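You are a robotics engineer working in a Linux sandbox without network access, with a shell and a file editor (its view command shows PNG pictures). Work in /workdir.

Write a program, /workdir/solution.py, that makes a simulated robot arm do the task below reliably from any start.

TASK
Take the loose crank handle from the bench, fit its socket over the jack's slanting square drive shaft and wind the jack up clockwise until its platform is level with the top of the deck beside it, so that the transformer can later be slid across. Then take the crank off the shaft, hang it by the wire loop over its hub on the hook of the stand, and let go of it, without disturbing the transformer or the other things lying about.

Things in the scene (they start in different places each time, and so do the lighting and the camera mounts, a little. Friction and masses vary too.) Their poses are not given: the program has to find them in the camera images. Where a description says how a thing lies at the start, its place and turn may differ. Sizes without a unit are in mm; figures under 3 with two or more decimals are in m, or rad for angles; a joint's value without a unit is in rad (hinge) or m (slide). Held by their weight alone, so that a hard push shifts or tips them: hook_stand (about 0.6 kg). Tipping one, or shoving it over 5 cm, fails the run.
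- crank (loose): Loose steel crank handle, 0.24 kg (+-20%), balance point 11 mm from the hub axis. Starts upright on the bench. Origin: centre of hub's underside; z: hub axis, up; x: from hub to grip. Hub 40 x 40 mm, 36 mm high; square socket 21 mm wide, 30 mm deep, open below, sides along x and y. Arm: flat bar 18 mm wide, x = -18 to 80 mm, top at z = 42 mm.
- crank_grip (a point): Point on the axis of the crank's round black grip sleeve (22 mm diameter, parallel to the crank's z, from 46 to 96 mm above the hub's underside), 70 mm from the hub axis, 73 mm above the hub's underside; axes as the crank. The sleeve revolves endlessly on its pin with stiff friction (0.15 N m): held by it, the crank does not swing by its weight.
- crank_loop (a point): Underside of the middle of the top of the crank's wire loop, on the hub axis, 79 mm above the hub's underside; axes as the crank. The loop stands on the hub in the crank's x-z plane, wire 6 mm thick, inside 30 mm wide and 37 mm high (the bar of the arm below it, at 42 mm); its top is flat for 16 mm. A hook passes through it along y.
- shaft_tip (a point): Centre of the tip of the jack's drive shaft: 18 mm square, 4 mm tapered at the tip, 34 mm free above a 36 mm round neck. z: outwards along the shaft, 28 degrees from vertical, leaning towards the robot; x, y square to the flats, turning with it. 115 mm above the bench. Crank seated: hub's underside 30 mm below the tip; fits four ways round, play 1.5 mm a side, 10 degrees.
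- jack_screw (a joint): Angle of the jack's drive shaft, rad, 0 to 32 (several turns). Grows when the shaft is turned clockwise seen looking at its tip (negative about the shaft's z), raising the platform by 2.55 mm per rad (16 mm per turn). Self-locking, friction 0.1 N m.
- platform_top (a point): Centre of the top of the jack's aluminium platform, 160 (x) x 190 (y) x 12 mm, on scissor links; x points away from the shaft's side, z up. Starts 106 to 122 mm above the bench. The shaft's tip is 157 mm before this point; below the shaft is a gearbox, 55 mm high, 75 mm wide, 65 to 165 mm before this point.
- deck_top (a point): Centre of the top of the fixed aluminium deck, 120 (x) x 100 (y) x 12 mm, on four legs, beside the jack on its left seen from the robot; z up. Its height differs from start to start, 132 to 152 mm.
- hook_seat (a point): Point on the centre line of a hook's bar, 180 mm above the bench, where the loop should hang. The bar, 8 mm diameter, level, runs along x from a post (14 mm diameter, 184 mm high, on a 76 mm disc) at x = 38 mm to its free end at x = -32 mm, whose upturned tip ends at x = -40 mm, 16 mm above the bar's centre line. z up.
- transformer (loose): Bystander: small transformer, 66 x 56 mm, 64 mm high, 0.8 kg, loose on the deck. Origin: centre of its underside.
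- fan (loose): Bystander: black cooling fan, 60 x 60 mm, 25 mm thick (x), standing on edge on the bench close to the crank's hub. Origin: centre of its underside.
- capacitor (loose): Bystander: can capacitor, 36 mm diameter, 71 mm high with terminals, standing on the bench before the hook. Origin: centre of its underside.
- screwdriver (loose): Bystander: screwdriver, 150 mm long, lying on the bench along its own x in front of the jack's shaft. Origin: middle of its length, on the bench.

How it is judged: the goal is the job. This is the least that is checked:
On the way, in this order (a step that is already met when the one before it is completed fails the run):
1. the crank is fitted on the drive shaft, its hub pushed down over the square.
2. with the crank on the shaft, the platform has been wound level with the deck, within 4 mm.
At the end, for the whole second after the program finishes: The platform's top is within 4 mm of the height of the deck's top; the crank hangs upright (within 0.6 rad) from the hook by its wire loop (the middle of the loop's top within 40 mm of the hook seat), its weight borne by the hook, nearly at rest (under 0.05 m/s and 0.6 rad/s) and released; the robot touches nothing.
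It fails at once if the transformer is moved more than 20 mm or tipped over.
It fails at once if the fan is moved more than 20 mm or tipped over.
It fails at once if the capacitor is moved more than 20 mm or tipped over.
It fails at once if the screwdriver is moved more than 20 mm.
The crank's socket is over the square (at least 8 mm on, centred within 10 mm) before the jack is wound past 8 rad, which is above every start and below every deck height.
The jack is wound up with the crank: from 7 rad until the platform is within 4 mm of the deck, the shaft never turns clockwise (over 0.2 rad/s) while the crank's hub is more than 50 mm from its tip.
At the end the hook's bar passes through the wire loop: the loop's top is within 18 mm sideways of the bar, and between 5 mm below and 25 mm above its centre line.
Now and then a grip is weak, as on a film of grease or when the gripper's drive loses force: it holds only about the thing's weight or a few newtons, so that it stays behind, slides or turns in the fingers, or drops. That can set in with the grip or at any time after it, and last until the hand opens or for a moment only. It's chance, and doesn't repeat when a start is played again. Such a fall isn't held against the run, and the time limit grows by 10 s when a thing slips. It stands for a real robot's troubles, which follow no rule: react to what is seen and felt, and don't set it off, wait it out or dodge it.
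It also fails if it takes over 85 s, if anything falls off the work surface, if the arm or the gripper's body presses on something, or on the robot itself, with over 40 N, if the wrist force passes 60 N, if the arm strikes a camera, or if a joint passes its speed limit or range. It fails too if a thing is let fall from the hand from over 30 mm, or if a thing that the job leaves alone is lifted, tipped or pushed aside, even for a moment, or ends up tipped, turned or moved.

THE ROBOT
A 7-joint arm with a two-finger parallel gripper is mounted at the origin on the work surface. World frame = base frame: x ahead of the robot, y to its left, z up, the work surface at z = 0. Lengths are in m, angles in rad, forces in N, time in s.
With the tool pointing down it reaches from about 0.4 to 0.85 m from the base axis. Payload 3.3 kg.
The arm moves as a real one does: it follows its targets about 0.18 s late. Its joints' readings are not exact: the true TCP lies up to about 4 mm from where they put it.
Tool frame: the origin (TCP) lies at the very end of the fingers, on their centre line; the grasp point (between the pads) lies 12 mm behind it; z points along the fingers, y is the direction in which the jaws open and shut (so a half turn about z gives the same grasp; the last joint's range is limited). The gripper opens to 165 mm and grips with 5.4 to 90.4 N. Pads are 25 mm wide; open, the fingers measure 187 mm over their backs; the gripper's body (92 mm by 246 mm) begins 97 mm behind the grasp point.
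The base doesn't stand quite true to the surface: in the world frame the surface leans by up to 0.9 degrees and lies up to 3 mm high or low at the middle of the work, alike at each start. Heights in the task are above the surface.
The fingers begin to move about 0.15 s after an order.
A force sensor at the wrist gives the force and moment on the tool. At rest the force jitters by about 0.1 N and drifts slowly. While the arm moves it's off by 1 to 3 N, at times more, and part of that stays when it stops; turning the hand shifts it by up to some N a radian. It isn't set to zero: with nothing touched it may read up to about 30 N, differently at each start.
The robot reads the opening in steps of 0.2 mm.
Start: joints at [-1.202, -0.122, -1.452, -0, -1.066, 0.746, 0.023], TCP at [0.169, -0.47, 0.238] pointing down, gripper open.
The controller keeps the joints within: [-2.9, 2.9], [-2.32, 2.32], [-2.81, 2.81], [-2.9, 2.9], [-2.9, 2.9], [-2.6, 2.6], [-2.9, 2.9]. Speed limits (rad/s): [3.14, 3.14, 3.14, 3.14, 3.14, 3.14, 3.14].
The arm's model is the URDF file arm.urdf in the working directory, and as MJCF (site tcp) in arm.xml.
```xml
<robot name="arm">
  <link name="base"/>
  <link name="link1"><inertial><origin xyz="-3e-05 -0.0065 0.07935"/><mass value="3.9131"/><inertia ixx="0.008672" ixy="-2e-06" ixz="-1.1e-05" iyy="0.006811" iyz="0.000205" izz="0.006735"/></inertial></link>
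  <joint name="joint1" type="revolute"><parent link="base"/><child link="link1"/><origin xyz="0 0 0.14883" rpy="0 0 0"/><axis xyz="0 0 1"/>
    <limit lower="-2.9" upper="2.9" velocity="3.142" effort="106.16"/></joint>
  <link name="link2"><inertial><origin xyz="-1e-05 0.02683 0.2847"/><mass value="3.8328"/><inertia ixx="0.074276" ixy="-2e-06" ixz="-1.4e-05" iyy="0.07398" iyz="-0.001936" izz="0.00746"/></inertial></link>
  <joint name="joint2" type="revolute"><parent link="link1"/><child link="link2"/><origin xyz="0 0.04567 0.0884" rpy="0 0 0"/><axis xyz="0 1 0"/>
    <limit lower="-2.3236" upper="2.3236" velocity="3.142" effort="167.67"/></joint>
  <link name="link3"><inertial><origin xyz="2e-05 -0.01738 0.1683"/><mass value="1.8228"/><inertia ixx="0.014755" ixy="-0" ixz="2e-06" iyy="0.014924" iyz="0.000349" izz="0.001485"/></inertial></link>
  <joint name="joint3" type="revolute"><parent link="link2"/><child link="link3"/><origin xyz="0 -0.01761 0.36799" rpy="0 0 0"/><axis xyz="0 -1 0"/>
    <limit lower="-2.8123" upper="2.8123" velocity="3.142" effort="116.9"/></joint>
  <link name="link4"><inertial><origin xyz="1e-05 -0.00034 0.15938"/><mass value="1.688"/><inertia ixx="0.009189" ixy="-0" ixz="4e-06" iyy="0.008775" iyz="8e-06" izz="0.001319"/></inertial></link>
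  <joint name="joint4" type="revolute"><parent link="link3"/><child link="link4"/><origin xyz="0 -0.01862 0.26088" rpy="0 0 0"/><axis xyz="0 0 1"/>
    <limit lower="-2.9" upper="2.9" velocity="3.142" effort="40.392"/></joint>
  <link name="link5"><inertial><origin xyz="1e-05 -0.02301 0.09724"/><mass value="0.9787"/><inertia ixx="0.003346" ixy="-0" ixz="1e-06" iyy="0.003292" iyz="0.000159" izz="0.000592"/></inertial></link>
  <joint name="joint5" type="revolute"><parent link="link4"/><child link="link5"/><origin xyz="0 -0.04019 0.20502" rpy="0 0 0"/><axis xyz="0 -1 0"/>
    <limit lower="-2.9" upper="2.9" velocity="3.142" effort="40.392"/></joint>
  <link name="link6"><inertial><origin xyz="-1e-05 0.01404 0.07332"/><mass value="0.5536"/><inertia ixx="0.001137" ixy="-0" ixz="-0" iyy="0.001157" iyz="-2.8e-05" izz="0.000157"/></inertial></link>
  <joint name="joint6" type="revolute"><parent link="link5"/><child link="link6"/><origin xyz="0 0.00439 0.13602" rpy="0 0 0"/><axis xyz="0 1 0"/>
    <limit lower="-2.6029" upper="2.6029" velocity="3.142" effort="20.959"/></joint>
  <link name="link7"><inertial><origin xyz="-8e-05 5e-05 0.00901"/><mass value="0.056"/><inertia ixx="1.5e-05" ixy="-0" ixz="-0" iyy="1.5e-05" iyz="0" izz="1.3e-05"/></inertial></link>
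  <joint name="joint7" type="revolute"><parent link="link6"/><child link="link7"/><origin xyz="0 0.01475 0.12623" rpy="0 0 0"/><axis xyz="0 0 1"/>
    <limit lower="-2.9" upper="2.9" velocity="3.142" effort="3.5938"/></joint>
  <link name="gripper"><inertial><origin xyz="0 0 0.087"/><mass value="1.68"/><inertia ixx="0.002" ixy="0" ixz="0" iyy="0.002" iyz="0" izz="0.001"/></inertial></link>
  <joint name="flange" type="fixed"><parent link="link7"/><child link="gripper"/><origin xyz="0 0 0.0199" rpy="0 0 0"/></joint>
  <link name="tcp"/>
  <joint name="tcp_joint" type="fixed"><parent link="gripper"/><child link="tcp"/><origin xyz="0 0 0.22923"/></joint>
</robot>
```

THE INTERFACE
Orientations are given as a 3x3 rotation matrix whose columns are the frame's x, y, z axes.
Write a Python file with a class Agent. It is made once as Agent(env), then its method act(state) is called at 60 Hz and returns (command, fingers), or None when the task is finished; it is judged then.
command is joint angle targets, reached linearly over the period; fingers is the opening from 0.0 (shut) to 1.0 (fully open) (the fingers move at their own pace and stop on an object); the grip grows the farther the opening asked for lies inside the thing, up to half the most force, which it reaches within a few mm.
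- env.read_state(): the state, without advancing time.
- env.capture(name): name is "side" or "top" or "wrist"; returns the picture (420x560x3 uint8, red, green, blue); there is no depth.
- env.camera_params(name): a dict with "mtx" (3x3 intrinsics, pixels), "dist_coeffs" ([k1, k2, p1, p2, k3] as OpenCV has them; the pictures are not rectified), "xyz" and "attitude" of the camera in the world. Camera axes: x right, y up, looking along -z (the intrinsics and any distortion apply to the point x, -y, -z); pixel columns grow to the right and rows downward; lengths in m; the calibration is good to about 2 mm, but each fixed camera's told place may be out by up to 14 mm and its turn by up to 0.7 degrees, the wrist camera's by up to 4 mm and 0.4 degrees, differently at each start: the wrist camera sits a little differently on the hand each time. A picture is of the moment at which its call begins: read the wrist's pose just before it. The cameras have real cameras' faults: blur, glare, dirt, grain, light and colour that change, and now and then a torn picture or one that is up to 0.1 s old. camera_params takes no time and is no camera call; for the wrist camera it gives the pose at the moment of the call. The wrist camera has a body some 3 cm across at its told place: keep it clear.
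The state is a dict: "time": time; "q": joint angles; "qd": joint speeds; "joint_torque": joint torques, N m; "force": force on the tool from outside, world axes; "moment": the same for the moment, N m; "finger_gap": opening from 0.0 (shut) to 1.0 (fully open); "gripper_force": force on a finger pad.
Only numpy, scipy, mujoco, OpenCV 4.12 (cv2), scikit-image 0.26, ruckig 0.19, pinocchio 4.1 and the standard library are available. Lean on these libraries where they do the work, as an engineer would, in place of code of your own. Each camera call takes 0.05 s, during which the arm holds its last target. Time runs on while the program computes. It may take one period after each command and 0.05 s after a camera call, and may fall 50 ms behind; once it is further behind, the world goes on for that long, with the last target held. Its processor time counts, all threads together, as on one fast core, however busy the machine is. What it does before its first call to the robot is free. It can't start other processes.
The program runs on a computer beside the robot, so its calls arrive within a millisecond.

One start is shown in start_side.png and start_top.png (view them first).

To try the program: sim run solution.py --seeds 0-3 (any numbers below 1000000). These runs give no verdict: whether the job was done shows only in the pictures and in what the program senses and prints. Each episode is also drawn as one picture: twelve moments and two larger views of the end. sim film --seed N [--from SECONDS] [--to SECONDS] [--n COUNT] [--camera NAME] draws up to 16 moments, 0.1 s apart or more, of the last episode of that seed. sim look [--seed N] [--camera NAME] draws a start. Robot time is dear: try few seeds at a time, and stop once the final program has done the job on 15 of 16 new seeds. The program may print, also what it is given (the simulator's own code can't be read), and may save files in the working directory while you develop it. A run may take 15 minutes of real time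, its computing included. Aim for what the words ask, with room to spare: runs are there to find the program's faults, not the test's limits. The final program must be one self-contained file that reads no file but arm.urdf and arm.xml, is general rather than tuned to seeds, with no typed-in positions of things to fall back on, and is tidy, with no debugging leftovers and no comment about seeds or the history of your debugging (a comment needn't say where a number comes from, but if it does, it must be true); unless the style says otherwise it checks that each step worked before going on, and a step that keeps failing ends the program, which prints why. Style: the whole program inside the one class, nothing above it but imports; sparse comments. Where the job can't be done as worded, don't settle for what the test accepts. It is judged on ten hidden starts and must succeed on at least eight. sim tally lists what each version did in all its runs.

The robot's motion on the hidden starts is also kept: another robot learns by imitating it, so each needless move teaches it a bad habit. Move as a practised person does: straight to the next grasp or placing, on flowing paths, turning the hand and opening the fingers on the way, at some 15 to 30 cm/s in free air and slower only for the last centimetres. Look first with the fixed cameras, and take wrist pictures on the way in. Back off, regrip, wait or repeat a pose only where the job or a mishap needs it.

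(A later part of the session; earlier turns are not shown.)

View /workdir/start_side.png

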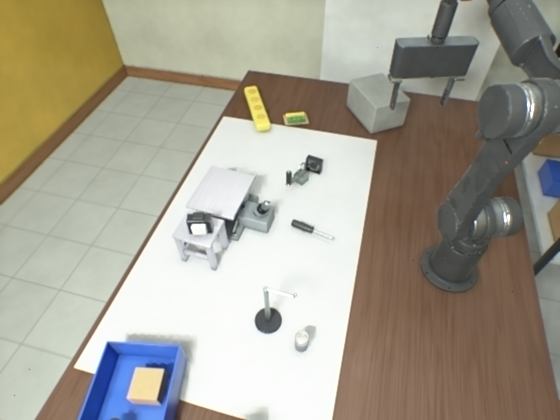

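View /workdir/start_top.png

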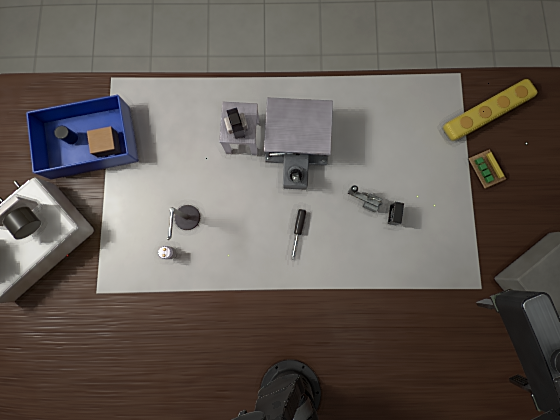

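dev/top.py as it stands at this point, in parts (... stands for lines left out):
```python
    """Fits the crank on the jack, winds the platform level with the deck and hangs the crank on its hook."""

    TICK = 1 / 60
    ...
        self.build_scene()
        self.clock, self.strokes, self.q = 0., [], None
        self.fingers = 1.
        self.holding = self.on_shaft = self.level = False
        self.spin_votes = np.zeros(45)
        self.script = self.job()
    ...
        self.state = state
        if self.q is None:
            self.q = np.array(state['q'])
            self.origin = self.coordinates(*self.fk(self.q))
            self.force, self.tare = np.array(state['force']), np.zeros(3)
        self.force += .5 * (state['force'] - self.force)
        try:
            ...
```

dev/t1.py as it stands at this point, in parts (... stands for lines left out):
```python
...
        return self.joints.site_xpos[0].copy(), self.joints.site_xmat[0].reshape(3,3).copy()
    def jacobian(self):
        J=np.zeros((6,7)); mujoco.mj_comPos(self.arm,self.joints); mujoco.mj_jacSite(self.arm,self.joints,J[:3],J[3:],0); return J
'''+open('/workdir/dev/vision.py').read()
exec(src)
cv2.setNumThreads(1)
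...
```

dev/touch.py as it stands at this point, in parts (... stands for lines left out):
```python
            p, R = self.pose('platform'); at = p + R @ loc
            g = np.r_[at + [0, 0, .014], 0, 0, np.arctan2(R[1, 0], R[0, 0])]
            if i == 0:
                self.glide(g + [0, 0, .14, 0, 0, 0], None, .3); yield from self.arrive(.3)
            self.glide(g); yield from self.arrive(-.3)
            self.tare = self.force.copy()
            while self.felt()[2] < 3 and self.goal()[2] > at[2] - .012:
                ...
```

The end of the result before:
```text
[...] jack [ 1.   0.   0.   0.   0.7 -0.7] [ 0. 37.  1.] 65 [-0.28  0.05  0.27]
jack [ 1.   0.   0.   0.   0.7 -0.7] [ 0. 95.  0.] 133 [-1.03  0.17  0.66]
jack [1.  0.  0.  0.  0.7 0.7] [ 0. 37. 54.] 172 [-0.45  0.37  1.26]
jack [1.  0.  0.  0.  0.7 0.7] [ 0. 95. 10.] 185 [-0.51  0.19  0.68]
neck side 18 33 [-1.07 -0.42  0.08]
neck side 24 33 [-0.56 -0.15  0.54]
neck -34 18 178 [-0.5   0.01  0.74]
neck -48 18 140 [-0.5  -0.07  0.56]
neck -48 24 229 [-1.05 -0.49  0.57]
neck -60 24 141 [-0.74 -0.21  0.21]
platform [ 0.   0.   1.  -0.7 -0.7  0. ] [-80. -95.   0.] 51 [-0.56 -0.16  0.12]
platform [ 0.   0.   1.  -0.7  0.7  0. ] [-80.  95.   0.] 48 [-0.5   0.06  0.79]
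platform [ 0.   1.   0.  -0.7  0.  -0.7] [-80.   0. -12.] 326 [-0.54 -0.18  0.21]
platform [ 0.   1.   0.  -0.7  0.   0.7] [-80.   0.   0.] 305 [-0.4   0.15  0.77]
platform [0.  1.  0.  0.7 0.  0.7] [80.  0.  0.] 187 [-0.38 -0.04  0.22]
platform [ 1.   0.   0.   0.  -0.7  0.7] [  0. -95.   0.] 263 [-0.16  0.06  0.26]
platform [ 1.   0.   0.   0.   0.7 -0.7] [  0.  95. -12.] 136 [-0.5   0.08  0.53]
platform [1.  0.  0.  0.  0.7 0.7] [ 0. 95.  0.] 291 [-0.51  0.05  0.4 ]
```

```bash
cd /workdir && cp -r dev/log dev/log1 && cat > dev/top.py <<'E'
    """Fits the crank on the jack, winds the platform level with the deck and hangs the crank on its hook."""

    TICK = 1 / 60
    LAG = .2
    SPEED = .27
    WINDING_SPEED = 2.6
    FULL_GAP = .165
    OPEN_GAP = .046
    DOWN = np.diag([-1., 1, -1])
    UP = np.array([0, 0, 1.])
    HUB = np.array([-.07, 0, -.073])  # the hub's underside, from the grip point, which is the crank's origin here
    WEIGHT = 2.35
    LIFT_PER_RAD = .00255
    PLAY = np.radians(10)
    HANGING_TILT = .13
    PIXEL_NOISE = 1.2
    READOUT = .022
    JACK = ['jack', 'platform', 'neck']
    STAND = ['stand', 'hook']
    FIXTURES = ['stand', 'hook', 'platform', 'deck', 'keep_out', 'shaft', 'neck']
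    # Edges of the bracket in the wrist camera's view and of the open fingers, in the tool frame, mm.
    HAND_MARKS = [((-63.7, 11.3, -139), (-63.7, -13.5, -139)),
                  ((-63.7, 11.3, -139), (-58, 11.6, -140.4)), ((-63.7, -13.5, -139), (-58, -13.5, -140.4)),
                  ((-12.5, 82.5, -3.5), (12.5, 82.5, -3.5)), ((12.5, 82.5, -45), (12.5, 82.5, -3.5)),
                  ((-12.5, -82.5, -3.5), (12.5, -82.5, -3.5)), ((12.5, -82.5, -45), (12.5, -82.5, -3.5))]
    # Bearings of the hub from the fingers at which the wrist camera sees it; 0 is the camera's side.
    BEARINGS = np.radians([-45, -30, 0, 20, 40, 60, 75, 90, 105])

    def __init__(self, env):
        cv2.setNumThreads(1)
        self.env = env
        self.arm = mujoco.MjModel.from_xml_path('arm.xml')
        self.joints = mujoco.MjData(self.arm)
        self.random = np.random.default_rng(0)
        self.build_scene()
        self.rectify, self.blind, self.records = {}, None, []
        self.readout = self.READOUT
        self.spin_votes = np.zeros(45)
        self.clock, self.strokes, self.q, self.fingers = 0., [], None, 1.
        self.holding = self.on_shaft = self.level = False
        self.script = self.job()

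    def act(self, state):
        self.state = state
        if self.q is None:
            self.q = np.array(state['q'])
            self.origin = self.coordinates(*self.fk(self.q))
            self.force, self.tare = np.array(state['force']), np.zeros(3)
        self.force += .5 * (state['force'] - self.force)
        try:
            next(self.script)
        except StopIteration:
            return None
        except RuntimeError as error:
            print(f'Stopped: {error}.')
            return None
        self.clock += self.TICK
        self.q = self.ik(*self.frame(self.target(self.clock)), self.q)
        return self.q.copy(), self.fingers

E
cat > dev/job.py <<'E'
    # ---- the job; each step is a generator that yields once per control period ----

    def job(self):
        yield from self.survey()
        for _ in range(6):
            try:
                if self.pose('crank')[1][2, 2] < .7:
                    yield from self.stand_up()
                yield from self.pick_up()
                if not self.level:
                    yield from self.seat()
                    yield from self.wind()
                if self.on_shaft:
                    yield from self.unseat()
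                yield from self.hang()
                return
            except InterruptedError as mishap:
                print(f'Recovering: {mishap}.')
            if (yield from self.recover()) == 'hook' and self.level:
                return
        raise RuntimeError('too many mishaps with the crank')

    def survey(self):
        for _ in range(2):
            self.lens = self.picture('wrist')
            if (yield from self.fit(self.lens, ['hand'], .45)) >= .45:
                break
        p, R = self.pose('hand')
        self.blind = self.project(self.lens, p + R @ self.HAND_MARKS[0][0] / 1e3).astype(int)
        unknown = self.snapshot(), self.cov.copy()
        for _ in range(4):
            views = [self.picture('side'), self.picture('top')]
            missing = yield from self.find_fixtures(views)
            if not missing and (yield from self.find_on_bench(views, [np.eye(3)], [4, 4, .5, .3, .3, 4])):
                self.home = self.pose('crank')
                return
            self.restore(unknown[0])
            self.cov = unknown[1].copy()
        raise RuntimeError(f'cannot find the {missing or "crank"}')

    def grip(self, bearing):
        """The crank's pose in the hand when held by its sleeve with the hub at this bearing."""
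        return np.array([0, 0, -.018]), self.yawed(bearing) @ np.diag([1., -1, -1])

    def awkwardness(self, c):
        return (20 * max(0, abs(c[5] - np.arctan2(c[1], c[0])) - 2.6)
                + 300 * max(0, .025 - self.clearance(c, ['palm', 'hand'])))

    def pick_up(self):
        def cost(bearing):
            c = self.goal_for(*self.pose('crank'), self.grip(bearing))
            return .5 * abs(c[5] - self.goal()[5]) + .5 * abs(c[5] - .3) + .8 * abs(bearing - 1.4) + self.awkwardness(c)

        bearing = min(self.BEARINGS, key=cost)
        yield from self.grasp(lambda: self.grip(bearing))

    def grasp(self, grip):
        def over(height):
            c = self.goal_for(*self.pose('crank'), grip())
            return c - np.r_[height * self.frame(c)[1][:, 2], 0, 0, 0]

        self.fingers = self.OPEN_GAP / self.FULL_GAP
        self.travel(over(.085))
        if not (yield from self.watch(['crank'], lambda: over(.085), .45)):
            raise InterruptedError('the crank is not where it was seen')
        self.glide(over(0), 1.2)
        yield from self.wait(.3)
        yield from self.look(['crank'])
        self.glide(over(0), .45)
        self.tare = self.force.copy()
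        while self.remaining() > 0:
            if self.felt() @ self.frame(self.goal())[1][:, 2] < -8:
                self.freeze()
                raise InterruptedError('a finger has landed on something')
            yield
        self.tare = self.force - self.WEIGHT * self.UP
        self.fingers = 0.
        until = self.clock + .9
        while self.state['gripper_force'] < 30 and self.clock < until:
            yield
        if self.state['gripper_force'] < 30 or not .018 < self.gap() < .025:
            raise InterruptedError('no firm grip on the sleeve')
        self.move_hand_model(self.state)
        p, R = self.pose('crank', 'hand')
        self.gripped = p * [1, 0, 1], R
        self.place('held', *self.gripped, [1.5, .5, 1.5, 1.5, 1.5, 2.5])
        self.set_holding(True)

    def set_holding(self, holding):
        self.holding, self.unseen = holding, 0
        self.show('held', holding)
        self.show('crank', not holding)

    def on_axis(self, angle, depth, aside=0.):
        """Hand goal with the socket this far over the shaft and the crank's arm at this angle round it."""
        tip, axes = self.pose('neck')
        R = axes @ self.yawed(angle)
        return self.goal_for(tip + aside - depth * axes[:, 2] - R @ self.HUB, R)

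    def bearing(self):
        return self.yaw_of(self.pose('held', 'hand')[1])

    def rate_headings(self):
        """What it costs to wind with the hand turned each way about the shaft: a poor view, or too little room."""
        tip, axes = self.pose('neck')
        headings, costs = np.radians(np.arange(-120, 136, 15)), []
        for heading in headings:
            hand = axes @ self.yawed(heading) @ self.DOWN
            circle = [self.coordinates(tip + axes @ turned @ [.07, 0, .025], hand) for turned in self.yaws(0, 360, 36)]
            costs.append(abs(heading - .35) + 300 * max(0, .025 - min(self.clearance(c, ['palm']) for c in circle)))
            yield from self.tick()
        self.heading_cost = lambda heading: np.interp(self.wrap(heading), headings, costs, 50, 50)

    def seat(self):
        def best_angle():
            angles = np.radians(np.arange(0, 360, 5))
            if self.spin_votes.max() > .15:
                angles = self.yaw_of(self.pose('shaft', 'neck')[1]) + np.pi / 2 * np.arange(4)
            return min(angles, key=lambda a: self.heading_cost(a + self.bearing() - np.pi)
                       + .3 * abs(self.wrap(a - self.angle)))

        def viewpoint():
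            self.angle = best_angle()
            return self.on_axis(self.angle, -.045, .04 * self.frame(self.on_axis(self.angle, 0))[1][:, 0])

        if self.on_shaft:
            yield from self.rate_headings()
            if (yield from self.insert(self.angle, [])):
                return
            raise InterruptedError('the crank does not seat')
        self.angle = np.pi - self.bearing() + .35
        self.shift(.085 * self.UP, .9)
        yield from self.rate_headings()
        yield from self.arrive(.5)
        yield from self.look()
        self.travel(viewpoint())
        for twists in ([.3, -.3], [.3, -1.3], [.3, -1.3]):
            if not (yield from self.watch(self.JACK, viewpoint, .25, ['shaft'])):
                raise RuntimeError('the wrist camera cannot make out the jack')
            if self.in_view(['shaft']) > .6:
                yield from self.look(self.JACK)
            self.angle = best_angle()
            self.correct(self.on_axis(self.angle, -.045))
            self.glide(self.on_axis(self.angle, -.008), .9, max(0, self.remaining() - .6))
            yield from self.arrive(.15)
            yield from self.look(self.JACK)
            self.glide(self.on_axis(self.angle, -.008), .3)
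            yield from self.arrive(.15)
            self.tare = self.force.copy()
            if (yield from self.insert(self.angle, twists)):
                self.square = self.angle
                return
            self.on_shaft = False
            self.spin_votes *= .2
            self.glide(self.on_axis(self.angle, -.04), .8)
            self.glide(viewpoint(), 1., .5)
        raise RuntimeError('the socket does not go over the shaft')

    def insert(self, angle, twists):
        """Feel the socket down the shaft. Where it sits on the square's corners, twist it by the given angles."""
        axis = self.pose('neck')[1][:, 2]
        self.angle, speed, blocked, until = angle, 0., 0., self.clock + 9
        while self.clock < until:
            at = self.fk(self.state['q'])[0]
            depth, push = axis @ (self.on_axis(self.angle, 0)[:3] - at), self.felt() @ axis
            self.on_shaft = depth > .012
            if depth > .025 and push > 2.5 or depth > .034:
                self.origin[:3] += axis * (axis @ (at - self.goal()[:3]) + .0005)
                return True
            wanted = (.045 if .007 < depth < .018 else .018) * np.clip(1 - push / 5, -.5, 1)
            speed += np.clip(wanted - speed, -.01, .004)
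            self.origin[:3] -= self.TICK * speed * axis
            self.comply(axis)
            blocked = blocked + self.TICK if depth < .009 and (push > 3 or blocked) else 0.
            if blocked > .3 and depth < .0075:
                if not twists:
                    return False
                step = np.clip(angle + twists[0] - self.angle, -.5 * self.TICK, .5 * self.TICK)
                self.origin += self.on_axis(self.angle + step, 0) - self.on_axis(self.angle, 0)
                self.angle += step
                twists = twists[int(abs(step) < 1e-6):]
            yield from self.tick()
        if self.on_shaft:
            raise InterruptedError('the socket has jammed part of the way down')
        return False

    def comply(self, axis):
        self.origin[:3] += self.TICK * .0008 * self.beyond(self.felt() - self.felt() @ axis * axis, 1.5)

    def turn_shaft(self, angle):
        self.square += angle
        self.world.qpos[self.dofs['shaft']][5] += angle
        self.scene.body('platform').pos[2] -= self.LIFT_PER_RAD * angle
        mujoco.mj_kinematics(self.scene, self.world)

    def follow_crank(self):
        """Bring the model's crank, shaft and platform up to date with the hand's way round the shaft."""
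        (p, R), (offset, held) = self.fk(self.state['q']), self.pose('held', 'hand')
        arm = p + R @ offset - self.centre
        self.world.qpos[self.dofs['held']][5] += self.yaw_of((R @ held).T @ arm[:, None])
        self.angle += self.wrap(self.yaw_of(self.pose('neck')[1].T @ arm[:, None]) - self.angle)
        slack = self.angle - self.square
        self.turn_shaft(slack - np.clip(slack, -self.PLAY, self.PLAY))

    def shortfall(self):
        return self.pose('deck', 'platform')[0][2]

    def wind(self):
        def last_angle():
            needed = self.square - self.shortfall() / self.LIFT_PER_RAD
            return needed + self.PLAY * direction

        def twist_cost(twist):
            return abs(twist) + max(self.heading_cost(heading + u * twist) for u in np.linspace(.2, 1, 5))

        axes = self.pose('neck')[1]
        axis = axes[:, 2]
        (p, hand), (offset, held) = self.frame(self.goal()), self.pose('held', 'hand')
        self.origin, self.strokes = self.goal(), []
        grip = p + hand @ offset
        self.centre = grip - .07 * self.unit(np.cross(np.cross(axis, hand @ held[:, 0]), axis))
        self.angle += self.wrap(self.yaw_of(axes.T @ (grip - self.centre)[:, None]) - self.angle)
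        first = angle = self.angle
        direction, speed, looking, due, views = -1, 0., None, self.clock, 0
        # The hand turns a little as it winds, so as to end with the hub in the wrist camera's view.
        heading, whole = self.yaw_of(axes.T @ hand @ self.DOWN), max(angle - last_angle(), 2)
        twist = min(self.wrap(self.BEARINGS[1:-1] - self.bearing() - angle + last_angle()), key=twist_cost)
        until = self.clock + 25
        while self.clock < until:
            self.follow_crank()
            left, force = last_angle() - angle, self.felt()
            if left * direction < .03 and abs(speed) < .3:
                left = 0.
                if looking is None and self.shortfall() * direction < .0015:
                    self.level = True
                    return angle
                if looking is None:
                    direction = -direction
            if np.linalg.norm(force) > 25:
                raise InterruptedError('the crank binds')
            fastest = self.WINDING_SPEED * np.clip(2.2 - np.linalg.norm(force) / 10, .2, 1)
            wanted = direction * min(fastest, np.sqrt(6 * max(left * direction, 0)))
            speed += np.clip(wanted - speed, -.08, .08)
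            angle += speed * self.TICK
            outward = axes @ self.yawed(self.angle)[:, 0]
            self.centre += self.TICK * .0005 * sum(self.beyond(force @ d * d, 2.5) for d in (outward, axis))
            # The arm's lag shrinks a circle, so it is asked for a slightly wider one.
            grip = self.centre + axes @ self.yawed(angle)[:, 0] * .07 * (1 + .003 * speed ** 2)
            turned = self.turn(axis * twist * self.progress(first - angle, whole)) @ hand
            self.origin = self.coordinates(grip - turned @ offset, turned)
            if looking is None and self.clock > due and abs(left) > 1 and views < 7:
                due = self.clock + .08
                if self.in_view(['deck']) > .4:
                    looking, due, views = self.measure_level(), self.clock + .4, views + 1
            if looking is not None and next(looking, 'done') == 'done':
                looking = None
            yield from self.tick()
        raise RuntimeError('the platform does not come level')

    def unseat(self):
        axes = self.pose('neck')[1]
        axis = axes[:, 2]
        self.shift(.07 * axes @ self.yawed(self.angle)[:, 1] * .8 * np.copysign(self.PLAY, self.square - self.angle), .4)
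        self.shift(.06 * axis, 1.1, .25)
        while self.remaining() > .3:
            self.follow_crank()
            self.comply(axis)
            if np.linalg.norm(self.felt()) > 30:
                self.freeze()
                raise InterruptedError('the crank sticks on the shaft')
            yield from self.tick()
        self.loosen('held', [.5, .2, .5, 1, 1, 2])
        yield from self.look()
        self.on_shaft = False

    def at_hook(self, side, along, rise, across=0.):
        """Pose of the crank, tilted as it will hang, with its loop this far above where it rests on the bar."""
        seat, axes = self.pose('hook')
        R = axes @ self.yawed(side * np.pi / 2) @ self.turn([0, self.HANGING_TILT, 0])
        return seat + axes @ [along, 0, rise] - R @ (self.HUB + [across, 0, .075]), R

    def hang(self):
        def goal(*where):
            return self.goal_for(*self.at_hook(side, *where))

        def cost(side):
            c = self.goal_for(*self.at_hook(side, 0, 0))
            return abs(c[5] - self.goal()[5]) + 20 * max(0, abs(c[5] - np.arctan2(c[1], c[0])) - 2.6) \
                + 300 * max(0, .025 - self.clearance(c, ['palm']))

        if self.pose('held')[0][2] < .1:
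            self.shift(.1 * self.UP, 1.)
            yield from self.arrive(.5)
            yield from self.look()
        side = min((1, -1), key=cost)
        self.travel(goal(-.085, .022), [-self.pose('hook')[1][:, 0], self.UP])
        if not (yield from self.watch(self.STAND, lambda: goal(-.085, .022), .35, ['hook'])):
            raise RuntimeError('the wrist camera cannot make out the hook')
        yield from self.look(self.STAND)
        self.correct(goal(-.085, .022))
        self.glide(goal(0, .022), 1.2, max(0, self.remaining() - .45))
        yield from self.arrive(.3)
        yield from self.look(self.STAND)
        self.glide(goal(0, .008, .004), .6)
        yield from self.arrive(.1)
        if not (yield from self.lower(.018, .015, 1.3)):
            raise InterruptedError('the hook does not take the weight')
        yield from self.release(.6)
        self.shift(-.075 * self.frame(self.goal())[1][:, 2], 1.)
        yield from self.arrive(.1)
        if not (yield from self.hangs([side])):
            raise InterruptedError('the crank is not on the hook')

    def lower(self, distance, speed, weight):
        """Go down until something bears this much of the load."""
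        self.tare = self.force.copy()
        for _ in range(int(distance / speed / self.TICK)):
            self.origin[2] -= speed * self.TICK
            yield from self.tick()
            if self.felt()[2] > weight:
                self.origin[2] += self.fk(self.state['q'])[0][2] - self.goal()[2]
                return True
        return False

    def release(self, seconds):
        self.move_hand_model(self.state)
        self.place('crank', *self.pose('held', 'bench'), [3, 3, 2, 3, 3, 3])
        self.set_holding(False)
        for gap in np.linspace(.02, .03, int(seconds / self.TICK)):
            self.fingers = gap / self.FULL_GAP
            yield
        self.fingers = self.OPEN_GAP / self.FULL_GAP
        yield from self.wait(.2)

    def hangs(self, sides):
        """Whether the crank is seen hanging from the bar by its loop; waits while it swings."""
        last = None
        for attempt in range(20):
            if last is None:
                p, R = self.at_hook(sides[attempt % len(sides)], 0, 0, .004)
                self.place('crank', *self.relative(p, R, 'bench'), [6, 6, 6, 5, 5, 6])
            else:
                self.loosen('crank', [2, 2, 3, 3, 3, 3])
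            if (yield from self.look(['crank'])) > .45:
                p, R = self.pose('crank', 'hook')
                along, across, up = p + R @ (self.HUB + [0, 0, .079])
                if abs(along) > .035 or abs(across) > .013 or not -.005 < up < .015 or R[2, 2] < .88:
                    return False
                if last is not None and np.linalg.norm(self.rotvec(R @ last.T)) < .03:
                    return True
                last = R
            elif last is None and attempt >= 3:
                return False
            yield from self.wait(.05)
        raise RuntimeError('the crank keeps swinging')

    # ---- mishaps ----

    def recover(self):
        """Let go of the crank where that is safe, and find it again. Returns where it is."""
        self.brake()
        self.move_hand_model(self.state)
        if self.holding and not self.on_shaft and self.gap() > .017:
            try:
                yield from self.set_down()
            except InterruptedError:
                self.brake()
                self.move_hand_model(self.state)
        p, R = self.pose('held' if self.holding else 'crank')
        hub = p + R @ self.HUB
        self.set_holding(False)
        self.fingers = self.OPEN_GAP / self.FULL_GAP
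        yield from self.wait(.35)
        self.shift(-.08 * self.frame(self.goal())[1][:, 2], .9)
        yield from self.arrive(.35)
        tip, axes = self.pose('neck')
        if np.linalg.norm(hub - tip) < .09:
            hand = axes @ self.yawed(.35) @ self.DOWN
            self.travel(self.coordinates(tip + hand @ [.11, 0, -.16], hand))
            yield from self.arrive(0)
            if (yield from self.find_on_shaft()):
                return 'shaft'
        self.on_shaft = False
        hand = self.yawed(np.arctan2(hub[1], hub[0])) @ self.DOWN
        self.travel(self.coordinates(np.r_[hub[:2], .32] + .08 * hand[:, 0], hand))
        yield from self.arrive(0)
        if np.linalg.norm(hub - self.pose('hook')[0]) < .13 and (yield from self.hangs([1, -1])):
            return 'hook'
        rests = [self.turn(v) for v in np.radians([(0, 0, 0), (0, 31, 0), (90, 0, 0), (-90, 0, 0), (0, -90, 0)])]
        for cameras in (['wrist'], ['wrist'], ['side', 'top'], ['side', 'top']):
            if 'top' in cameras:
                self.travel(self.start + [0, 0, .06, 0, 0, 0])
                yield from self.arrive(0)
            if (yield from self.find_on_bench([self.picture(c) for c in cameras], rests, [5, 5, 2, 3, 3, 5])):
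                return 'bench'
        raise RuntimeError('cannot find the crank after losing it')

    def stand_up(self):
        """Take a fallen crank by its sleeve, the hand leaning half-way between sleeve and vertical, and set it upright."""
        def grip(flip):
            p, R = self.pose('crank')
            fingers = -self.unit(R[:, 2] + self.UP)
            jaws = flip * self.unit(np.cross(R[:, 2], self.UP))
            hand = np.c_[np.cross(jaws, fingers), jaws, fingers]
            return np.array([0, 0, -min(.014, (p[2] - self.pose('bench')[0][2] - .013) / .7)]), hand.T @ R

        def cost(flip):
            c = self.goal_for(*self.pose('crank'), grip(flip))
            return abs(c[5] - self.goal()[5]) + self.awkwardness(c)

        flip = min((1, -1), key=cost)
        yield from self.grasp(lambda: grip(flip))
        self.shift(.1 * self.UP, 1.)
        yield from self.arrive(.3)
        yield from self.set_down()
        self.shift(-.08 * self.frame(self.goal())[1][:, 2], .9)
        yield from self.arrive(.35)

    def set_down(self):
        """Put the crank back where it first stood, as nearly upright as the hand can lean."""
        def goal(yaw, height):
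            (p, R), (offset, held) = self.home, self.pose('held', 'hand')
            hub = p + R @ (self.HUB + [.015, 0, 0])
            R = R @ self.yawed(yaw)
            c = self.goal_for(hub - R @ self.HUB, R)
            c[3:5] *= min(1, .85 / np.linalg.norm(c[3:5]))
            lowest = ((self.edges['held'][:, :3] @ held.T + offset) @ self.frame(c)[1][2]).min()
            c[2] = hub[2] + height - (lowest if not self.unseen else -.11)
            return c

        yaw = min(np.radians([0, 30, -30, 60, -60, 90, -90]), key=lambda a: abs(a) + self.awkwardness(goal(a, 0)))
        self.travel(goal(yaw, .09))
        self.glide(goal(yaw, .012), 1.1, max(0, self.remaining() - .4))
        yield from self.arrive(0)
        yield from self.lower(.012 + .09 * bool(self.unseen) + .015, .025, 2.5)
        yield from self.release(.3)

E
cat > dev/motion.py <<'E'
    # ---- motion: the hand's path is a sum of smooth, overlapping strokes ----

    def fk(self, q):
        self.joints.qpos[:] = q
        mujoco.mj_kinematics(self.arm, self.joints)
        return self.joints.site_xpos[0].copy(), self.joints.site_xmat[0].reshape(3, 3).copy()

    def jacobian(self):
        J = np.zeros((6, 7))
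        mujoco.mj_comPos(self.arm, self.joints)
        mujoco.mj_jacSite(self.arm, self.joints, J[:3], J[3:], 0)
        return J

    def ik(self, p, R, start):
        q, posture = start.copy(), np.array([0, 0, 0, 0, 1., 1, 0])
        for _ in range(3):
            at, axes = self.fk(q)
            J = np.vstack([self.jacobian(), posture])
            error = np.r_[p - at, self.rotvec(R @ axes.T), -.32 - posture @ q]
            q += np.linalg.solve(J.T @ J + 1e-5 * np.eye(7), J.T @ error)
        q = start + (q - start) / max(1, np.abs(q - start).max() / (2.6 * self.TICK))
        return np.clip(q, *(self.arm.jnt_range.T * .985))

    def coordinates(self, p, R):
        """A hand pose as position, tilt and heading; the heading is unwrapped to suit the last joint."""
        tilt = self.unit(np.cross(-self.UP, R[:, 2])) * np.arccos(np.clip(-R[2, 2], -1, 1))
        azimuth = np.arctan2(p[1], p[0])
        return np.r_[p, tilt[:2], azimuth + self.wrap(self.yaw_of(self.turn(-tilt) @ R @ self.DOWN) - azimuth)]

    def frame(self, c):
        return c[:3], self.turn([c[3], c[4], 0]) @ self.yawed(c[5]) @ self.DOWN

    def goal_for(self, p, R, held=None):
        """Where to send the hand so that the crank comes to the pose p, R."""
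        offset, axes = held or self.pose('held', 'hand')
        hand, error = R @ axes.T, self.world.qpos[self.dofs['arm_error']]
        return self.coordinates(p - hand @ offset - error[:3], self.turn(-error[3:]) @ hand)

    @staticmethod
    def progress(t, duration):
        ramp, t = min(duration / 2, .6), min(max(t, 0), duration)

        def eased(s):
            return s - ramp / 2 if s > ramp else s / 2 - ramp / (2 * np.pi) * np.sin(np.pi * s / ramp)

        return eased(t) / (duration - ramp) if 2 * t < duration else 1 - eased(duration - t) / (duration - ramp)

    def target(self, t, extra=()):
        return self.origin + sum(step * self.progress(t - start, span) for start, span, step in [*self.strokes, *extra])

    def goal(self):
        return self.target(np.inf)

    def remaining(self):
        return max((start + span for start, span, _ in self.strokes), default=self.clock - 1) - self.clock

    def duration(self, step):
        length = max(np.linalg.norm(step[:3]) / self.SPEED, np.linalg.norm(step[3:]) / 1.4)
        return length + .6 if length > .6 else max(.3, 2 * np.sqrt(.6 * length))

    def glide(self, goal, span, delay=0.):
        self.origin = self.origin + sum(step for start, length, step in self.strokes if start + length < self.clock)
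        self.strokes = [s for s in self.strokes if s[0] + s[1] >= self.clock]
        self.strokes.append((self.clock + delay, span, goal - self.goal()))

    def shift(self, vector, span, delay=0.):
        self.glide(self.goal() + np.r_[vector, 0, 0, 0], span, delay)

    def correct(self, goal):
        self.glide(goal, max(self.remaining(), self.duration(goal - self.goal())))

    def brake(self):
        here = self.target(self.clock)
        step = (self.target(self.clock + self.TICK) - here) / self.TICK * .2
        self.origin, self.strokes = here - step / 2, [(self.clock - .2, .4, step)]

    def freeze(self):
        self.origin, self.strokes = self.coordinates(*self.fk(self.state['q'])), []

    def clearance(self, c, movers):
        saved = self.snapshot()
        self.set_hand(*self.frame(c))
        gap = min(mujoco.mj_geomDistance(self.scene, self.world, a, b, .05, None)
                  for mover in movers for a in self.geoms[mover] for name in self.FIXTURES for b in self.geoms[name])
        self.restore(saved)
        return gap

    def travel(self, goal, detours=(UP,)):
        """Head for a goal, bowing the path as little as will keep hand and crank clear of the fixtures."""
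        movers = ['hand', 'palm'] + ['held'] * self.holding
        step, start, best = goal - self.goal(), self.clock, None
        needed = min(.025, self.clearance(goal, movers) - .004)
        for bow in [np.zeros(3)] + [size * d for size in (.03, .06, .09, .13) for d in detours]:
            span = self.duration(step) + 3 * np.linalg.norm(bow)
            bow = np.r_[bow, 0, 0, 0]
            plan = [(start, span, step), (start, .55 * span, bow), (start + .45 * span, .55 * span, -bow)]
            gap = min(self.clearance(self.target(start + u * span, plan), movers) for u in np.linspace(.2, .9, 18))
            if best is None or gap > best[0] + .002:
                best = gap, plan
            if gap >= needed:
                break
        self.strokes += best[1]

    def gap(self):
        return self.state['finger_gap'] * self.FULL_GAP

    def felt(self):
        return self.force - self.tare

    def tick(self):
        yield
        if self.holding and self.gap() < .017:
            raise InterruptedError('the crank has left the fingers')
        if self.holding and self.on_shaft and self.state['gripper_force'] < 12:
            raise InterruptedError('the grip has gone slack')

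    def wait(self, seconds):
        until = self.clock + seconds
        while self.clock < until:
            yield from self.tick()

    def arrive(self, early):
        while self.remaining() > early:
            yield from self.tick()

    # ---- looking with the wrist camera ----

    def in_view(self, names):
        """The share of these bodies' near-side edges that the wrist camera would see now."""
        saved = self.snapshot()
        self.set_hand(*self.fk(self.state['q']))
        facing = self.edge_points(self.lens, {name: self.edges[name] for name in names}).front.sum()
        count = sum(map(len, self.visible(self.lens, names).values()))
        self.restore(saved)
        return count / max(facing, 1)

    def look(self, names=None):
        view = self.picture('wrist')
        if self.holding:
            yield from self.check_held(view)
        if names is None:
            return 0.
        share = yield from self.fit(view, names)
        if names is self.JACK and share > .35:
            self.read_spin(view)
        return share

    def watch(self, names, aim, early, subject=None):
        """Take pictures on the last of the way, and steer by them. Returns whether they showed the thing."""
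        seen, misses, due = False, 0, self.clock
        while self.remaining() > early or not seen and misses < 5:
            if self.clock >= due and self.remaining() < early + 1.3:
                due = self.clock + .08
                if self.in_view(subject or names) > .4 or self.remaining() < -self.LAG:
                    due = self.clock + (.35 if self.remaining() > early else .1)
                    if (yield from self.look(names)) > .4:
                        seen, due = True, due if self.remaining() > early + .45 else np.inf
                        self.correct(aim())
                    elif not seen and self.remaining() < early:
                        misses += 1
                        self.loosen(names[0], [4, 4, 1, 0, 0, 3])
            yield from self.tick()
        return seen

    def read_spin(self, view):
        if self.in_view(['shaft']) > .6:
            p, R = self.pose('neck')
            scores = self.likeness(view, self.edges['shaft'], p, R @ self.yaws(0, 90, 2), 1)
            self.spin_votes += (scores - scores.mean()) * (.35 / np.linalg.norm(p - self.pose('wrist')[0])) ** 2
            smooth = sum(np.roll(self.spin_votes, k) for k in range(-2, 3))
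            self.place('shaft', np.zeros(3), self.yawed(np.radians(2 * smooth.argmax())), [0] * 6)

    def check_held(self, view):
        """Follow the crank in the fingers, also when it has slid or swung; give it up when the hold is too poor."""
        self.loosen('held', [.3, .1, .3, .3, .3, .4])
        if (yield from self.fit(view, ['held'], .5)) < .5:
            before, cov = self.snapshot(), self.cov.copy()
            p, R = self.pose('held', 'hand')
            tries = [(p + slide * R[:, 2], self.turn([0, swing, 0]) @ R)
                     for slide in np.arange(-.033, .011, .003) for swing in np.radians(np.arange(-48, 49, 4))]
            places, attitudes = map(np.array, zip(*tries))
            at, hand = self.pose('hand')
            scores = self.likeness(view, self.edges_of(['held'], 130), at + places @ hand.T, hand @ attitudes, 2, True)
            self.place('held', *tries[scores.argmax()], [3, 2, 3, 4, 4, 4])
            if (yield from self.fit(view, ['held'], .5)) < .5:
                self.restore(before)
                self.cov = cov
                self.unseen += 1
                if self.unseen >= 3:
                    raise InterruptedError('the crank cannot be seen in the fingers')
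                return (yield from self.check_held(self.picture('wrist')))
        self.unseen = 0
        p, R = self.pose('held', 'hand')
        if np.linalg.norm(p - self.gripped[0]) > (.008 if self.on_shaft else .02) or R[:, 2] @ self.gripped[1][:, 2] < .96:
            raise InterruptedError('the crank has slipped in the fingers')

    def measure_level(self):
        view = self.picture('wrist')
        if (yield from self.fit(view, self.JACK)) > .35:
            self.remember(view)
            yield from self.refit_heights()

E
python - <<'E'
s=open('/workdir/dev/vision.py').read()
def rep(a,b,n=1):
    global s
    assert a in s,a
    s=s.replace(a,b)
a=s.index("    # ---- geometry"); b=s.index("    # ---- scene model")
geo=s[a:b]; s=s[b:]
geo+='''    def yaws(self, start, stop, step):
        return np.array([self.yawed(a) for a in np.radians(np.arange(start, stop, step))])

    @staticmethod
    def yaw_of(R):
        return np.arctan2(R[1, 0], R[0, 0])

    def beyond(self, v, dead):
        return self.unit(v) * max(0, np.linalg.norm(v) - dead)
'''
open('/workdir/dev/geo.py','w').write('\n'+geo)
rep("""            'transformer': ('deck', [rod((0, 0, 0), (0, 0, 64), 44)], [0] * 6),
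""","""            'transformer': ('deck', [rod((0, 0, 0), (0, 0, 60), 30)], [0] * 6),
            'keep_out': ('deck', [box(-48, 48, -44, 44, 0, 66)], [0] * 6),
""")
rep("[rod((0, 0, -48), (0, 0, -34), 17.7), rod((0, 0, -60), (0, 0, -48), 23.7)], [.7, .7, .7, 0, 0, 0]","[rod((0, 0, -48), (0, 0, -34), 17.7), rod((0, 0, -60), (0, 0, -48), 23.5),\n                              rod((0, 0, -.5), (0, 0, 0), 6)], [.7, .7, .7, 0, 0, 0]")
rep("'held', 'palm', 'stand'","'held', 'palm', 'keep_out', 'stand'")
rep("        self.dofs, self.edges, self.prior = {}, {}, {}\n","        self.dofs, self.geoms, self.edges, self.prior = {}, {}, {}, {}\n")
rep("            self.dofs[name] = slice(first, first + 6)\n","            self.dofs[name] = slice(first, first + 6)\n            self.geoms[name] = np.flatnonzero(self.scene.geom_bodyid == self.scene.body(name).id).tolist()\n")
rep("self.scene.geom_group[self.scene.geom_bodyid == self.scene.body(name).id] = 0","self.scene.geom_group[self.geoms[name]] = 0")
rep("/ .004, 3, 14))","/ .004, 5, 14))")
rep("""        if frame is None:
            return p, R
        origin, axes = self.pose(frame)
        return axes.T @ (p - origin), axes.T @ R
""","""        return (p, R) if frame is None else self.relative(p, R, frame)

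    def relative(self, p, R, frame):
        origin, axes = self.pose(frame)
        return axes.T @ (p - origin), axes.T @ R

    def scene_arrays(self):
        return self.world.qpos, self.scene.body_pos, self.scene.body_quat, self.scene.geom_group, self.scene.geom_pos

    def snapshot(self):
        return [array.copy() for array in self.scene_arrays()]

    def restore(self, snapshot):
        for array, saved in zip(self.scene_arrays(), snapshot):
            array[:] = saved
        mujoco.mj_kinematics(self.scene, self.world)

    def set_hand(self, p, R):
        self.place('arm_error', p, np.eye(3))
        self.place('hand', np.zeros(3), R)
""")
rep("""        fingers = self.scene.body('hand').geomadr[0]
        self.scene.geom_pos[fingers:fingers + 2, 1] = np.array([1, -1]) * (state['finger_gap'] * self.STROKE / 2 + .0065)
        self.place('arm_error', p, np.eye(3))
        self.place('hand', np.zeros(3), R)
""","""        self.scene.geom_pos[self.geoms['hand'], 1] = np.array([1, -1]) * (state['finger_gap'] * self.FULL_GAP / 2 + .0065)
        self.set_hand(p, R)
""")
rep("""        # The picture may be a little old, so the hand's place along its way is less sure.
        drift = .04 * self.jacobian() @ state['qd']
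        self.cov[self.dofs['shake'], self.dofs['shake']] = self.prior['shake'] + np.outer(drift, drift)
""","""        # The picture may be a little old, so the hand's place along its way is less sure.
        velocity = self.jacobian() @ state['qd'] * (camera == 'wrist')
        self.cov[self.dofs['shake'], self.dofs['shake']] = self.prior['shake'] + .03 ** 2 * np.outer(velocity, velocity)
""")
rep("""        power = gx * gx + gy * gy
        floor = 6 * float(np.median(power[::5, ::5])) + (.018 * float(grey.mean())) ** 2
        soft = 1 / (power + floor)
""","""        power = gx * gx + gy * gy
        floor = 6 * float(np.median(power[::5, ::5])) + (.018 * cv2.blur(grey, (41, 41))) ** 2 + .01
        soft = 1 / (power + floor)
        if camera == 'wrist' and self.blind is not None:
            soft[self.hidden(*np.ogrid[:420, :560][::-1])] = 0
""")
rep("centre=K[:2, 2], floor=floor,","centre=K[:2, 2], floor=floor,\n                               velocity=velocity,")
rep("""    def project(self, view""","""    def hidden(self, u, v):
        \"\"\"Wrist pixels that the bracket or the gripper's body covers.\"\"\"
        left, top = self.blind
        return (v > top + 98) | (v > top - 5) & (u > left - 8) & (u < left + 124)

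    def project(self, view""")
rep("""                    left, top = self.project(view, self.pose('hand')[0] + self.pose('hand')[1] @ self.BRACKET)
                    seen &= (v < top + 98) & ~((v > top - 5) & (u > left - 8) & (u < left + 124))
""","""                    seen &= ~self.hidden(u, v)
""")
rep("""outward, radius):
        sight""","""outward, radius, carried=False):
        flow = 0.
        if not carried and view.velocity.any():
            # The wrist camera reads its rows one after another while it moves.
            flow = -view.velocity[:3] - np.cross(view.velocity[3:], point - self.pose('hand')[0])
            row = np.clip(self.project(view, point)[..., 1:] / 420, 0, 1) - .5
            point, flow = point + flow * (self.readout * row - .007), flow * row
        sight""")
rep("front=front,\n","front=front, flow=flow,\n")
rep("*map(np.vstack, zip(*parts)))","*map(np.vstack, zip(*parts)), 'held' in rows or 'hand' in rows)")
rep("        trust = (here[at] ** 2 / (np.sum(gradient[:, 1:-1][at] ** 2, 1) + view.floor)) ** 2 * (peaks[at] > 0)\n","        floor = self.sample(view.floor, e.pixel[None])[0] + .01\n        trust = (here[at] ** 2 / (np.sum(gradient[:, 1:-1][at] ** 2, 1) + floor)) ** 2 * (peaks[at] > 0)\n")
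rep("""attitudes, reach):
        \"\"\"How well""","""attitudes, reach, carried=False):
        \"\"\"How well""")
rep("e = self.seen_edges(view, *self.posed(rows, p, attitudes))","e = self.seen_edges(view, *self.posed(rows, p, attitudes), carried)")
rep("steps = np.arange(-reach, reach + .1, 1, dtype=np.float32)","steps = np.linspace(-reach, reach, min(2 * reach + 1, 5), dtype=np.float32)")
a=s.index("    def find(self"); b=s.index("    def erase")
s=s[:a]+'''    def find(self, views, names, candidates, spread, reach):
        """Try a thing at candidate places, each with its attitudes, and keep the try that fits the pictures best."""
        origin, axes = self.pose('bench')
        rows, ranked = self.edges_of(names, 130), []
        for p, attitudes in candidates:
            scores = sum(self.likeness(view, rows, origin + axes @ p, axes @ attitudes, reach) for view in views)
            ranked.append((scores.max(), p, attitudes[scores.argmax()]))
        ranked.sort(key=lambda r: -r[0])
        before, cov, tries = self.snapshot(), self.cov, []
        for score, p, R in ranked[:4]:
            if tries and score < .7 * ranked[0][0]:
                break
            self.restore(before)
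            self.cov = cov.copy()
            self.place(names[0], p, R, spread)
            share = 0.
            for view in views:
                share += (yield from self.fit(view, names)) / len(views)
            tries.append((share, self.snapshot(), self.cov))
        share, best, self.cov = max(tries, key=lambda t: t[0], default=(0., before, cov))
        self.restore(best)
        return share

'''+s[b:]
a=s.index("    def yaws"); 
s=s[:a]+'''    def free_places(self, places, taken):
        taken = [(self.pose(name, 'bench')[0], radius) for name, radius in taken.items()]
        return [p for p in places[:80] if all(np.linalg.norm((p - c)[:2]) > r for c, r in taken)]

    def find_fixtures(self, views):
        """Find jack, deck and stand in the fixed cameras' pictures. Returns the name of one that is missing."""
        places = self.sweep(views, self.cores['jack'], 0, self.yaws(-15, 16, 15), 5)[:6]
        attitudes = self.yaws(-30, 31, 2.5)
        if (yield from self.find(views, self.JACK, [(p, attitudes) for p in places], [10, 10, 0, 0, 0, 3], 3)) < .36:
            return 'jack'
        for view in views[::-1]:
            yield from self.fit(view, ['deck'], .2)
        self.show('stand', True)
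        square = np.eye(3)[None]
        places = self.free_places(self.sweep(views, self.cores['stand'], 0, square, 3), {'platform': .14, 'deck': .09})
        if (yield from self.find(views, ['stand'], [(p, square) for p in places[:5]], [5, 5, 0, 0, 0, 0], 2)) < .45:
            return 'hook stand'
        self.records = []
        for view in views:
            self.remember(view)
        self.erase(views, ['stand', 'jack', 'neck'])
        self.show('hook', True)
        attitudes = self.yaws(-180, 180, 4)
        bar = np.hstack(self.posed(self.edges['hook'], *self.pose('hook', 'stand')))
        scores = sum(self.likeness(view, bar, self.pose('stand')[0], self.pose('bench')[1] @ attitudes, 0) for view in views)
        self.place('stand', self.scene.body('stand').pos, attitudes[np.argmax(scores + .15 * attitudes[:, 0, 0])])
        self.loosen('stand', [1, 1, 0, 0, 0, 5])
        self.loosen('platform', [0, 0, 3, 0, 0, 0])
        return None

    def find_on_bench(self, views, rests, spread):
        self.show('crank', True)
        candidates = []
        for rest in rests:
            height = -(self.edges['crank'][:, :3] @ rest[2]).min()
            attitudes = self.yaws(-180, 180, 7.5) @ rest
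            places = self.sweep(views, self.cores['crank'], height, attitudes[:1] if rest[2, 2] > .99 else attitudes[::3], 3)
            places = self.free_places(places, {'platform': .12, 'deck': .07, 'jack': .05, 'stand': .04})
            candidates += [(p, attitudes) for p in places[:10 if len(rests) == 1 else 6]]
        share = yield from self.find(views, ['crank'], candidates, spread, 1 if len(views) > 1 else 4)
        self.loosen('crank', [2, 2, 0, 0, 0, 2])
        return share > .42

    def find_on_shaft(self):
        for _ in range(2):
            view = self.picture('wrist')
            yield from self.fit(view, self.JACK)
            tip, axes = self.pose('neck', 'bench')
            attitudes = axes @ self.yaws(0, 360, 3)
            rows = self.edges_of(['crank'], 200) - np.r_[self.HUB, np.zeros(7)]
            hubs = [tip - depth * axes[:, 2] for depth in (.03, .022, .014)]
            origin, bench = self.pose('bench')
            scores = np.array([self.likeness(view, rows, origin + bench @ hub, bench @ attitudes, 3) for hub in hubs])
            i, k = np.unravel_index(scores.argmax(), scores.shape)
            self.place('crank', hubs[i] - attitudes[k] @ self.HUB, attitudes[k], [3, 3, 4, 3, 3, 3])
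            if (yield from self.fit(view, ['crank'], .45)) >= .45:
                p, R = self.pose('crank', 'neck')
                self.angle += self.wrap(self.yaw_of(R) - self.angle)
                self.turn_shaft(np.clip(self.square, self.angle - self.PLAY, self.angle + self.PLAY) - self.square)
                # The crank sags within its play; gripping sets it square again.
                R = axes @ self.yawed(self.angle)
                self.place('crank', tip + axes[:, 2] * (p + R.T @ R @ self.HUB)[2] - R @ self.HUB, R, [1, 1, 2, 0, 0, 2])
                self.on_shaft = True
                return True
        return False

    # ---- heights: platform and deck are fitted to all their pictures at once ----

    def remember(self, view):
        view.scene, view.pose = self.snapshot(), np.zeros(6)
        view.body = 'shake' if view.camera == 'wrist' else view.camera
        self.records.append(view)

    def recall(self, view, shared, values):
        self.restore(view.scene)
        self.world.qpos[shared] = values
        self.world.qpos[self.dofs[view.body]] += view.pose
        mujoco.mj_kinematics(self.scene, self.world)

    def refit_heights(self):
        platform, deck = self.dofs['platform'].start, self.dofs['deck'].start
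        shared = [platform + 2, deck, deck + 1, deck + 2, deck + 5]
        values, size = self.world.qpos[shared].copy(), 6 * len(self.records) + 6
        grid = np.stack(np.meshgrid(*(np.arange(-n, n + 1) * .0015 for n in (6, 4, 8))), -1).reshape(-1, 3)
        votes = np.zeros(len(grid))
        for view in self.records:
            present = self.snapshot()
            self.recall(view, shared, values)
            view.rows = self.visible(view, self.JACK + ['deck'])
            rows = {'deck': view.rows['deck']}
            if len(rows['deck']):
                e = self.edge_points(view, rows)
                pixels = e.pixel + np.einsum('nkj,gj->gnk', self.pixel_jacobian(view, rows, e.point)[..., deck:deck + 3], grid)
                votes += self.sample(view.lines, pixels).reshape(len(grid), -1) @ self.doubled(e.normal).ravel()
            self.restore(present)
            yield
        values[1:4] += grid[votes.argmax()]
        spread = np.r_[.01, .03, .01, .01, .005, .01, np.tile([.002] * 3 + [.003] * 3, len(self.records))]
        for reach in (2.5, 1.8, 1.3, 1.2):
            H = np.diag(spread ** -2)
            g = -H @ np.r_[values, self.readout - self.READOUT, np.ravel([view.pose for view in self.records])]
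            for k, view in enumerate(self.records):
                present = self.snapshot()
                self.recall(view, shared, values)
                e = self.edge_points(view, view.rows)
                J = np.einsum('nk,nkj->nj', e.normal, self.pixel_jacobian(view, view.rows, e.point))
                offset, trust = self.match(view, e, reach)
                A = np.zeros((len(J), size))
                A[:, :5], A[:, 6 * k + 6:6 * k + 12] = J[:, shared], J[:, self.dofs[view.body]]
                A[:, 5] = np.sum(e.normal * (self.project(view, e.point + 1e-3 * e.flow) - e.pixel), 1) * 1e3
                weighted = A.T * self.weights(offset, trust, reach)
                H += weighted @ A
                g += weighted @ offset
                self.restore(present)
                if k % 3 == 2:
                    yield
            step = np.linalg.solve(H, g)
            values += step[:5]
            self.readout += step[5]
            for view, change in zip(self.records, step[6:].reshape(-1, 6)):
                view.pose += change
        self.world.qpos[shared] = values
        self.cov[shared] = self.cov[:, shared] = 0
        mujoco.mj_kinematics(self.scene, self.world)
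'''
rep("(p + R.T @ R @ self.HUB)[2]","(p[2] + self.HUB[2])")
rep("""        nx, ny = e.normal[pick].T
        wanted = np.c_[nx * nx - ny * ny, 2 * nx * ny].astype(np.float32).ravel() / len(pick)
""","""        wanted = self.doubled(e.normal[pick]).ravel() / len(pick)
""")
rep("""        nx, ny = e.normal[..., 0], e.normal[..., 1]
        wanted = np.stack([nx * nx - ny * ny, 2 * nx * ny], -1) * (e.front""","""        wanted = self.doubled(e.normal) * (e.front""")
rep("""    def cast(self""","""    @staticmethod
    def doubled(normal):
        \"\"\"An edge direction as its double angle, so that light-to-dark and dark-to-light count alike.\"\"\"
        x, y = normal[..., 0], normal[..., 1]
        return np.stack([x * x - y * y, 2 * x * y], -1).astype(np.float32)

    def cast(self""")
rep("weighted = J.T * (trust / (1 + (offset / (.6 * reach)) ** 2) / self.PIXEL_NOISE ** 2)","weighted = J.T * self.weights(offset, trust, reach)")
rep("""    def fit(self""","""    def weights(self, offset, trust, reach):
        return trust / (1 + (offset / (.6 * reach)) ** 2) / self.PIXEL_NOISE ** 2

    def fit(self""")
open('/workdir/dev/vision.py','w').write(s)
s=open('/workdir/dev/top.py').read()
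rep("            self.origin = self.coordinates(*self.fk(self.q))\n","            self.start = self.coordinates(*self.fk(self.q))\n            self.origin = self.start.copy()\n")
rep("        self.holding = self.on","        self.angle = self.square = 0.\n        self.holding = self.on")
open('/workdir/dev/top.py','w').write(s)
E
sed -i 's#dev/top.py dev/vision.py dev/motion.py#dev/top.py dev/job.py dev/motion.py dev/vision.py dev/geo.py#' dev/go.sh
python - <<'E'
s=open('/workdir/dev/debug.py').read()
a=s.index("    def snapshot");b=s.index("    def picture")
s=s[:a]+'''    def refit_heights(self):
        yield from super().refit_heights()
        self.L.setdefault('heights', []).append((round(self.state['time'], 1), *(self.pose('deck', 'jack')[0] * 1e3).round(1), round(1e3 * self.world.qpos[self.dofs['platform']][2], 1), round(self.readout, 3)))
'''+s[b:]
s=s.replace("            return None\n        return out","            print('heights', [tuple(map(float, h[3:])) for h in self.L.get('heights', [])])\n            return None\n        return out")
s=s.replace("'settle')","'measure_level', 'rate_headings', 'find_fixtures')")
open('/workdir/dev/debug.py','w').write(s)
s=open('/workdir/dev/an.py').read()
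s=s.replace("a.shaft_angle()","a.yaw_of(a.pose('shaft','neck')[1])").replace("    a.env.set(st,c,im); a.state=st;","    if a.blind is None: a.blind=np.array([167,194])\n    a.env.set(st,c,im); a.state=st;")
open('/workdir/dev/an.py','w').write(s)
s=open('/workdir/dev/touch.py').read()
s=s.replace("self.glide(g + [0, 0, .14, 0, 0, 0], None, .3)","self.glide(g + [0, 0, .14, 0, 0, 0], 2.2, .3)").replace("self.glide(g); yield from self.arrive(-.3)","self.glide(g, 1.); yield from self.arrive(0); yield from self.wait(.3)")
open('/workdir/dev/touch.py','w').write(s)
E
dev/go.sh 1-3 dev/touch.py
```

```text
seed 1: ran (38.24 s, 0.06 s of it while the program computed)
  peaks (forces smoothed over 0.04 s; joint_speed as a share of its limit): {'wrist_N': 10.76, 'joint_speed': 0.42}
  printed:
    TOUCH deck-platform 1.4 mm, slope 8.2 mrad
    KEY 65386 0.0:survey 0.4:survey/find_on_bench 0.5:pick_up/grasp 5.5:seat 9.8:seat/insert 11.5:wind 18.4:unseat 19.5:hang 22.5:hang/lower 22.9:hang/release 23.7:hang 24.6:hang/hangs 24.8:probe 36.9:
    deck [109.2 167.3 147.3] shortfall 0.2 bench [-1.2  3.1  1.7]
    heights [(155.6, -6.3, 0.022), (148.7, -6.3, 0.029), (147.9, -6.4, 0.029), (147.1, -6.6, 0.029), (147.3, -6.5, 0.024)]
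seed 2: ran (36.08 s, 0.12 s of it while the program computed)
  peaks (forces smoothed over 0.04 s; joint_speed as a share of its limit): {'wrist_N': 12.87, 'joint_speed': 0.62}
  printed:
    TOUCH deck-platform -1.2 mm, slope 8.2 mrad
    KEY 50327 0.0:survey 0.5:survey/find_on_bench 0.6:pick_up/grasp 5.8:seat 9.6:seat/insert 11.4:wind 14.8:unseat 16.0:hang 19.2:hang/lower 19.9:hang/release 20.8:hang 21.7:hang/hangs 21.9:probe 34.7:
    deck [121.2 167.8 137.5] shortfall 0.2 bench [-0.8  0.1 -0.8]
    heights [(136.4, 6.0, 0.024), (136.2, 6.1, 0.024), (137.5, 6.2, 0.022)]
seed 3: ran (48.5 s, 2.43 s of it while the program computed)
  peaks (forces smoothed over 0.04 s; joint_speed as a share of its limit): {'wrist_N': 26.59, 'joint_speed': 0.49}
  printed:
    Recovering: the crank cannot be seen in the fingers.
    Recovering: a finger has landed on something.
    Recovering: a finger has landed on something.
    Recovering: a finger has landed on something.
    Recovering: a finger has landed on something.
    Recovering: a finger has landed on something.
    Stopped: too many mishaps with the crank.
    KEY 71284 0.0:survey 0.4:survey/find_on_bench 0.5:pick_up/grasp 4.1:seat 7.8:seat/insert 9.6:wind 15.9:unseat 16.9:recover 19.6:recover/find_on_shaft 19.9:recover 21.0:recover/find_on_bench 21.4:stand_up/grasp 23.4:recover 26.0:recover/find_on_bench 26.5:stand_up/grasp 28.5:recover 31.2:recover/find_on_bench 31.7:stand_up/grasp 33.7:recover 36.3:recover/find_on_bench 36.8:stand_up/grasp 38.8:recover 41.5:recover/find_on_bench 42.0:stand_up/grasp 44.0:recover 46.6:recover/find_on_bench 47.1:
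    deck [ 99.5 165.4 142.7] shortfall 0.2 bench [-0.9 -0.6 -0.6]
    heights [(147.0, -6.1, 0.025), (142.9, -5.9, 0.023), (143.7, -6.2, 0.023), (142.9, -6.2, 0.024), (142.6, -6.3, 0.025), (142.7, -6.5, 0.026)]
seed 1 drawn, picture: /workdir/pics/film_33_1.png
seed 2 drawn, picture: /workdir/pics/film_33_2.png
seed 3 drawn, picture: /workdir/pics/film_33_3.png
3 run
```

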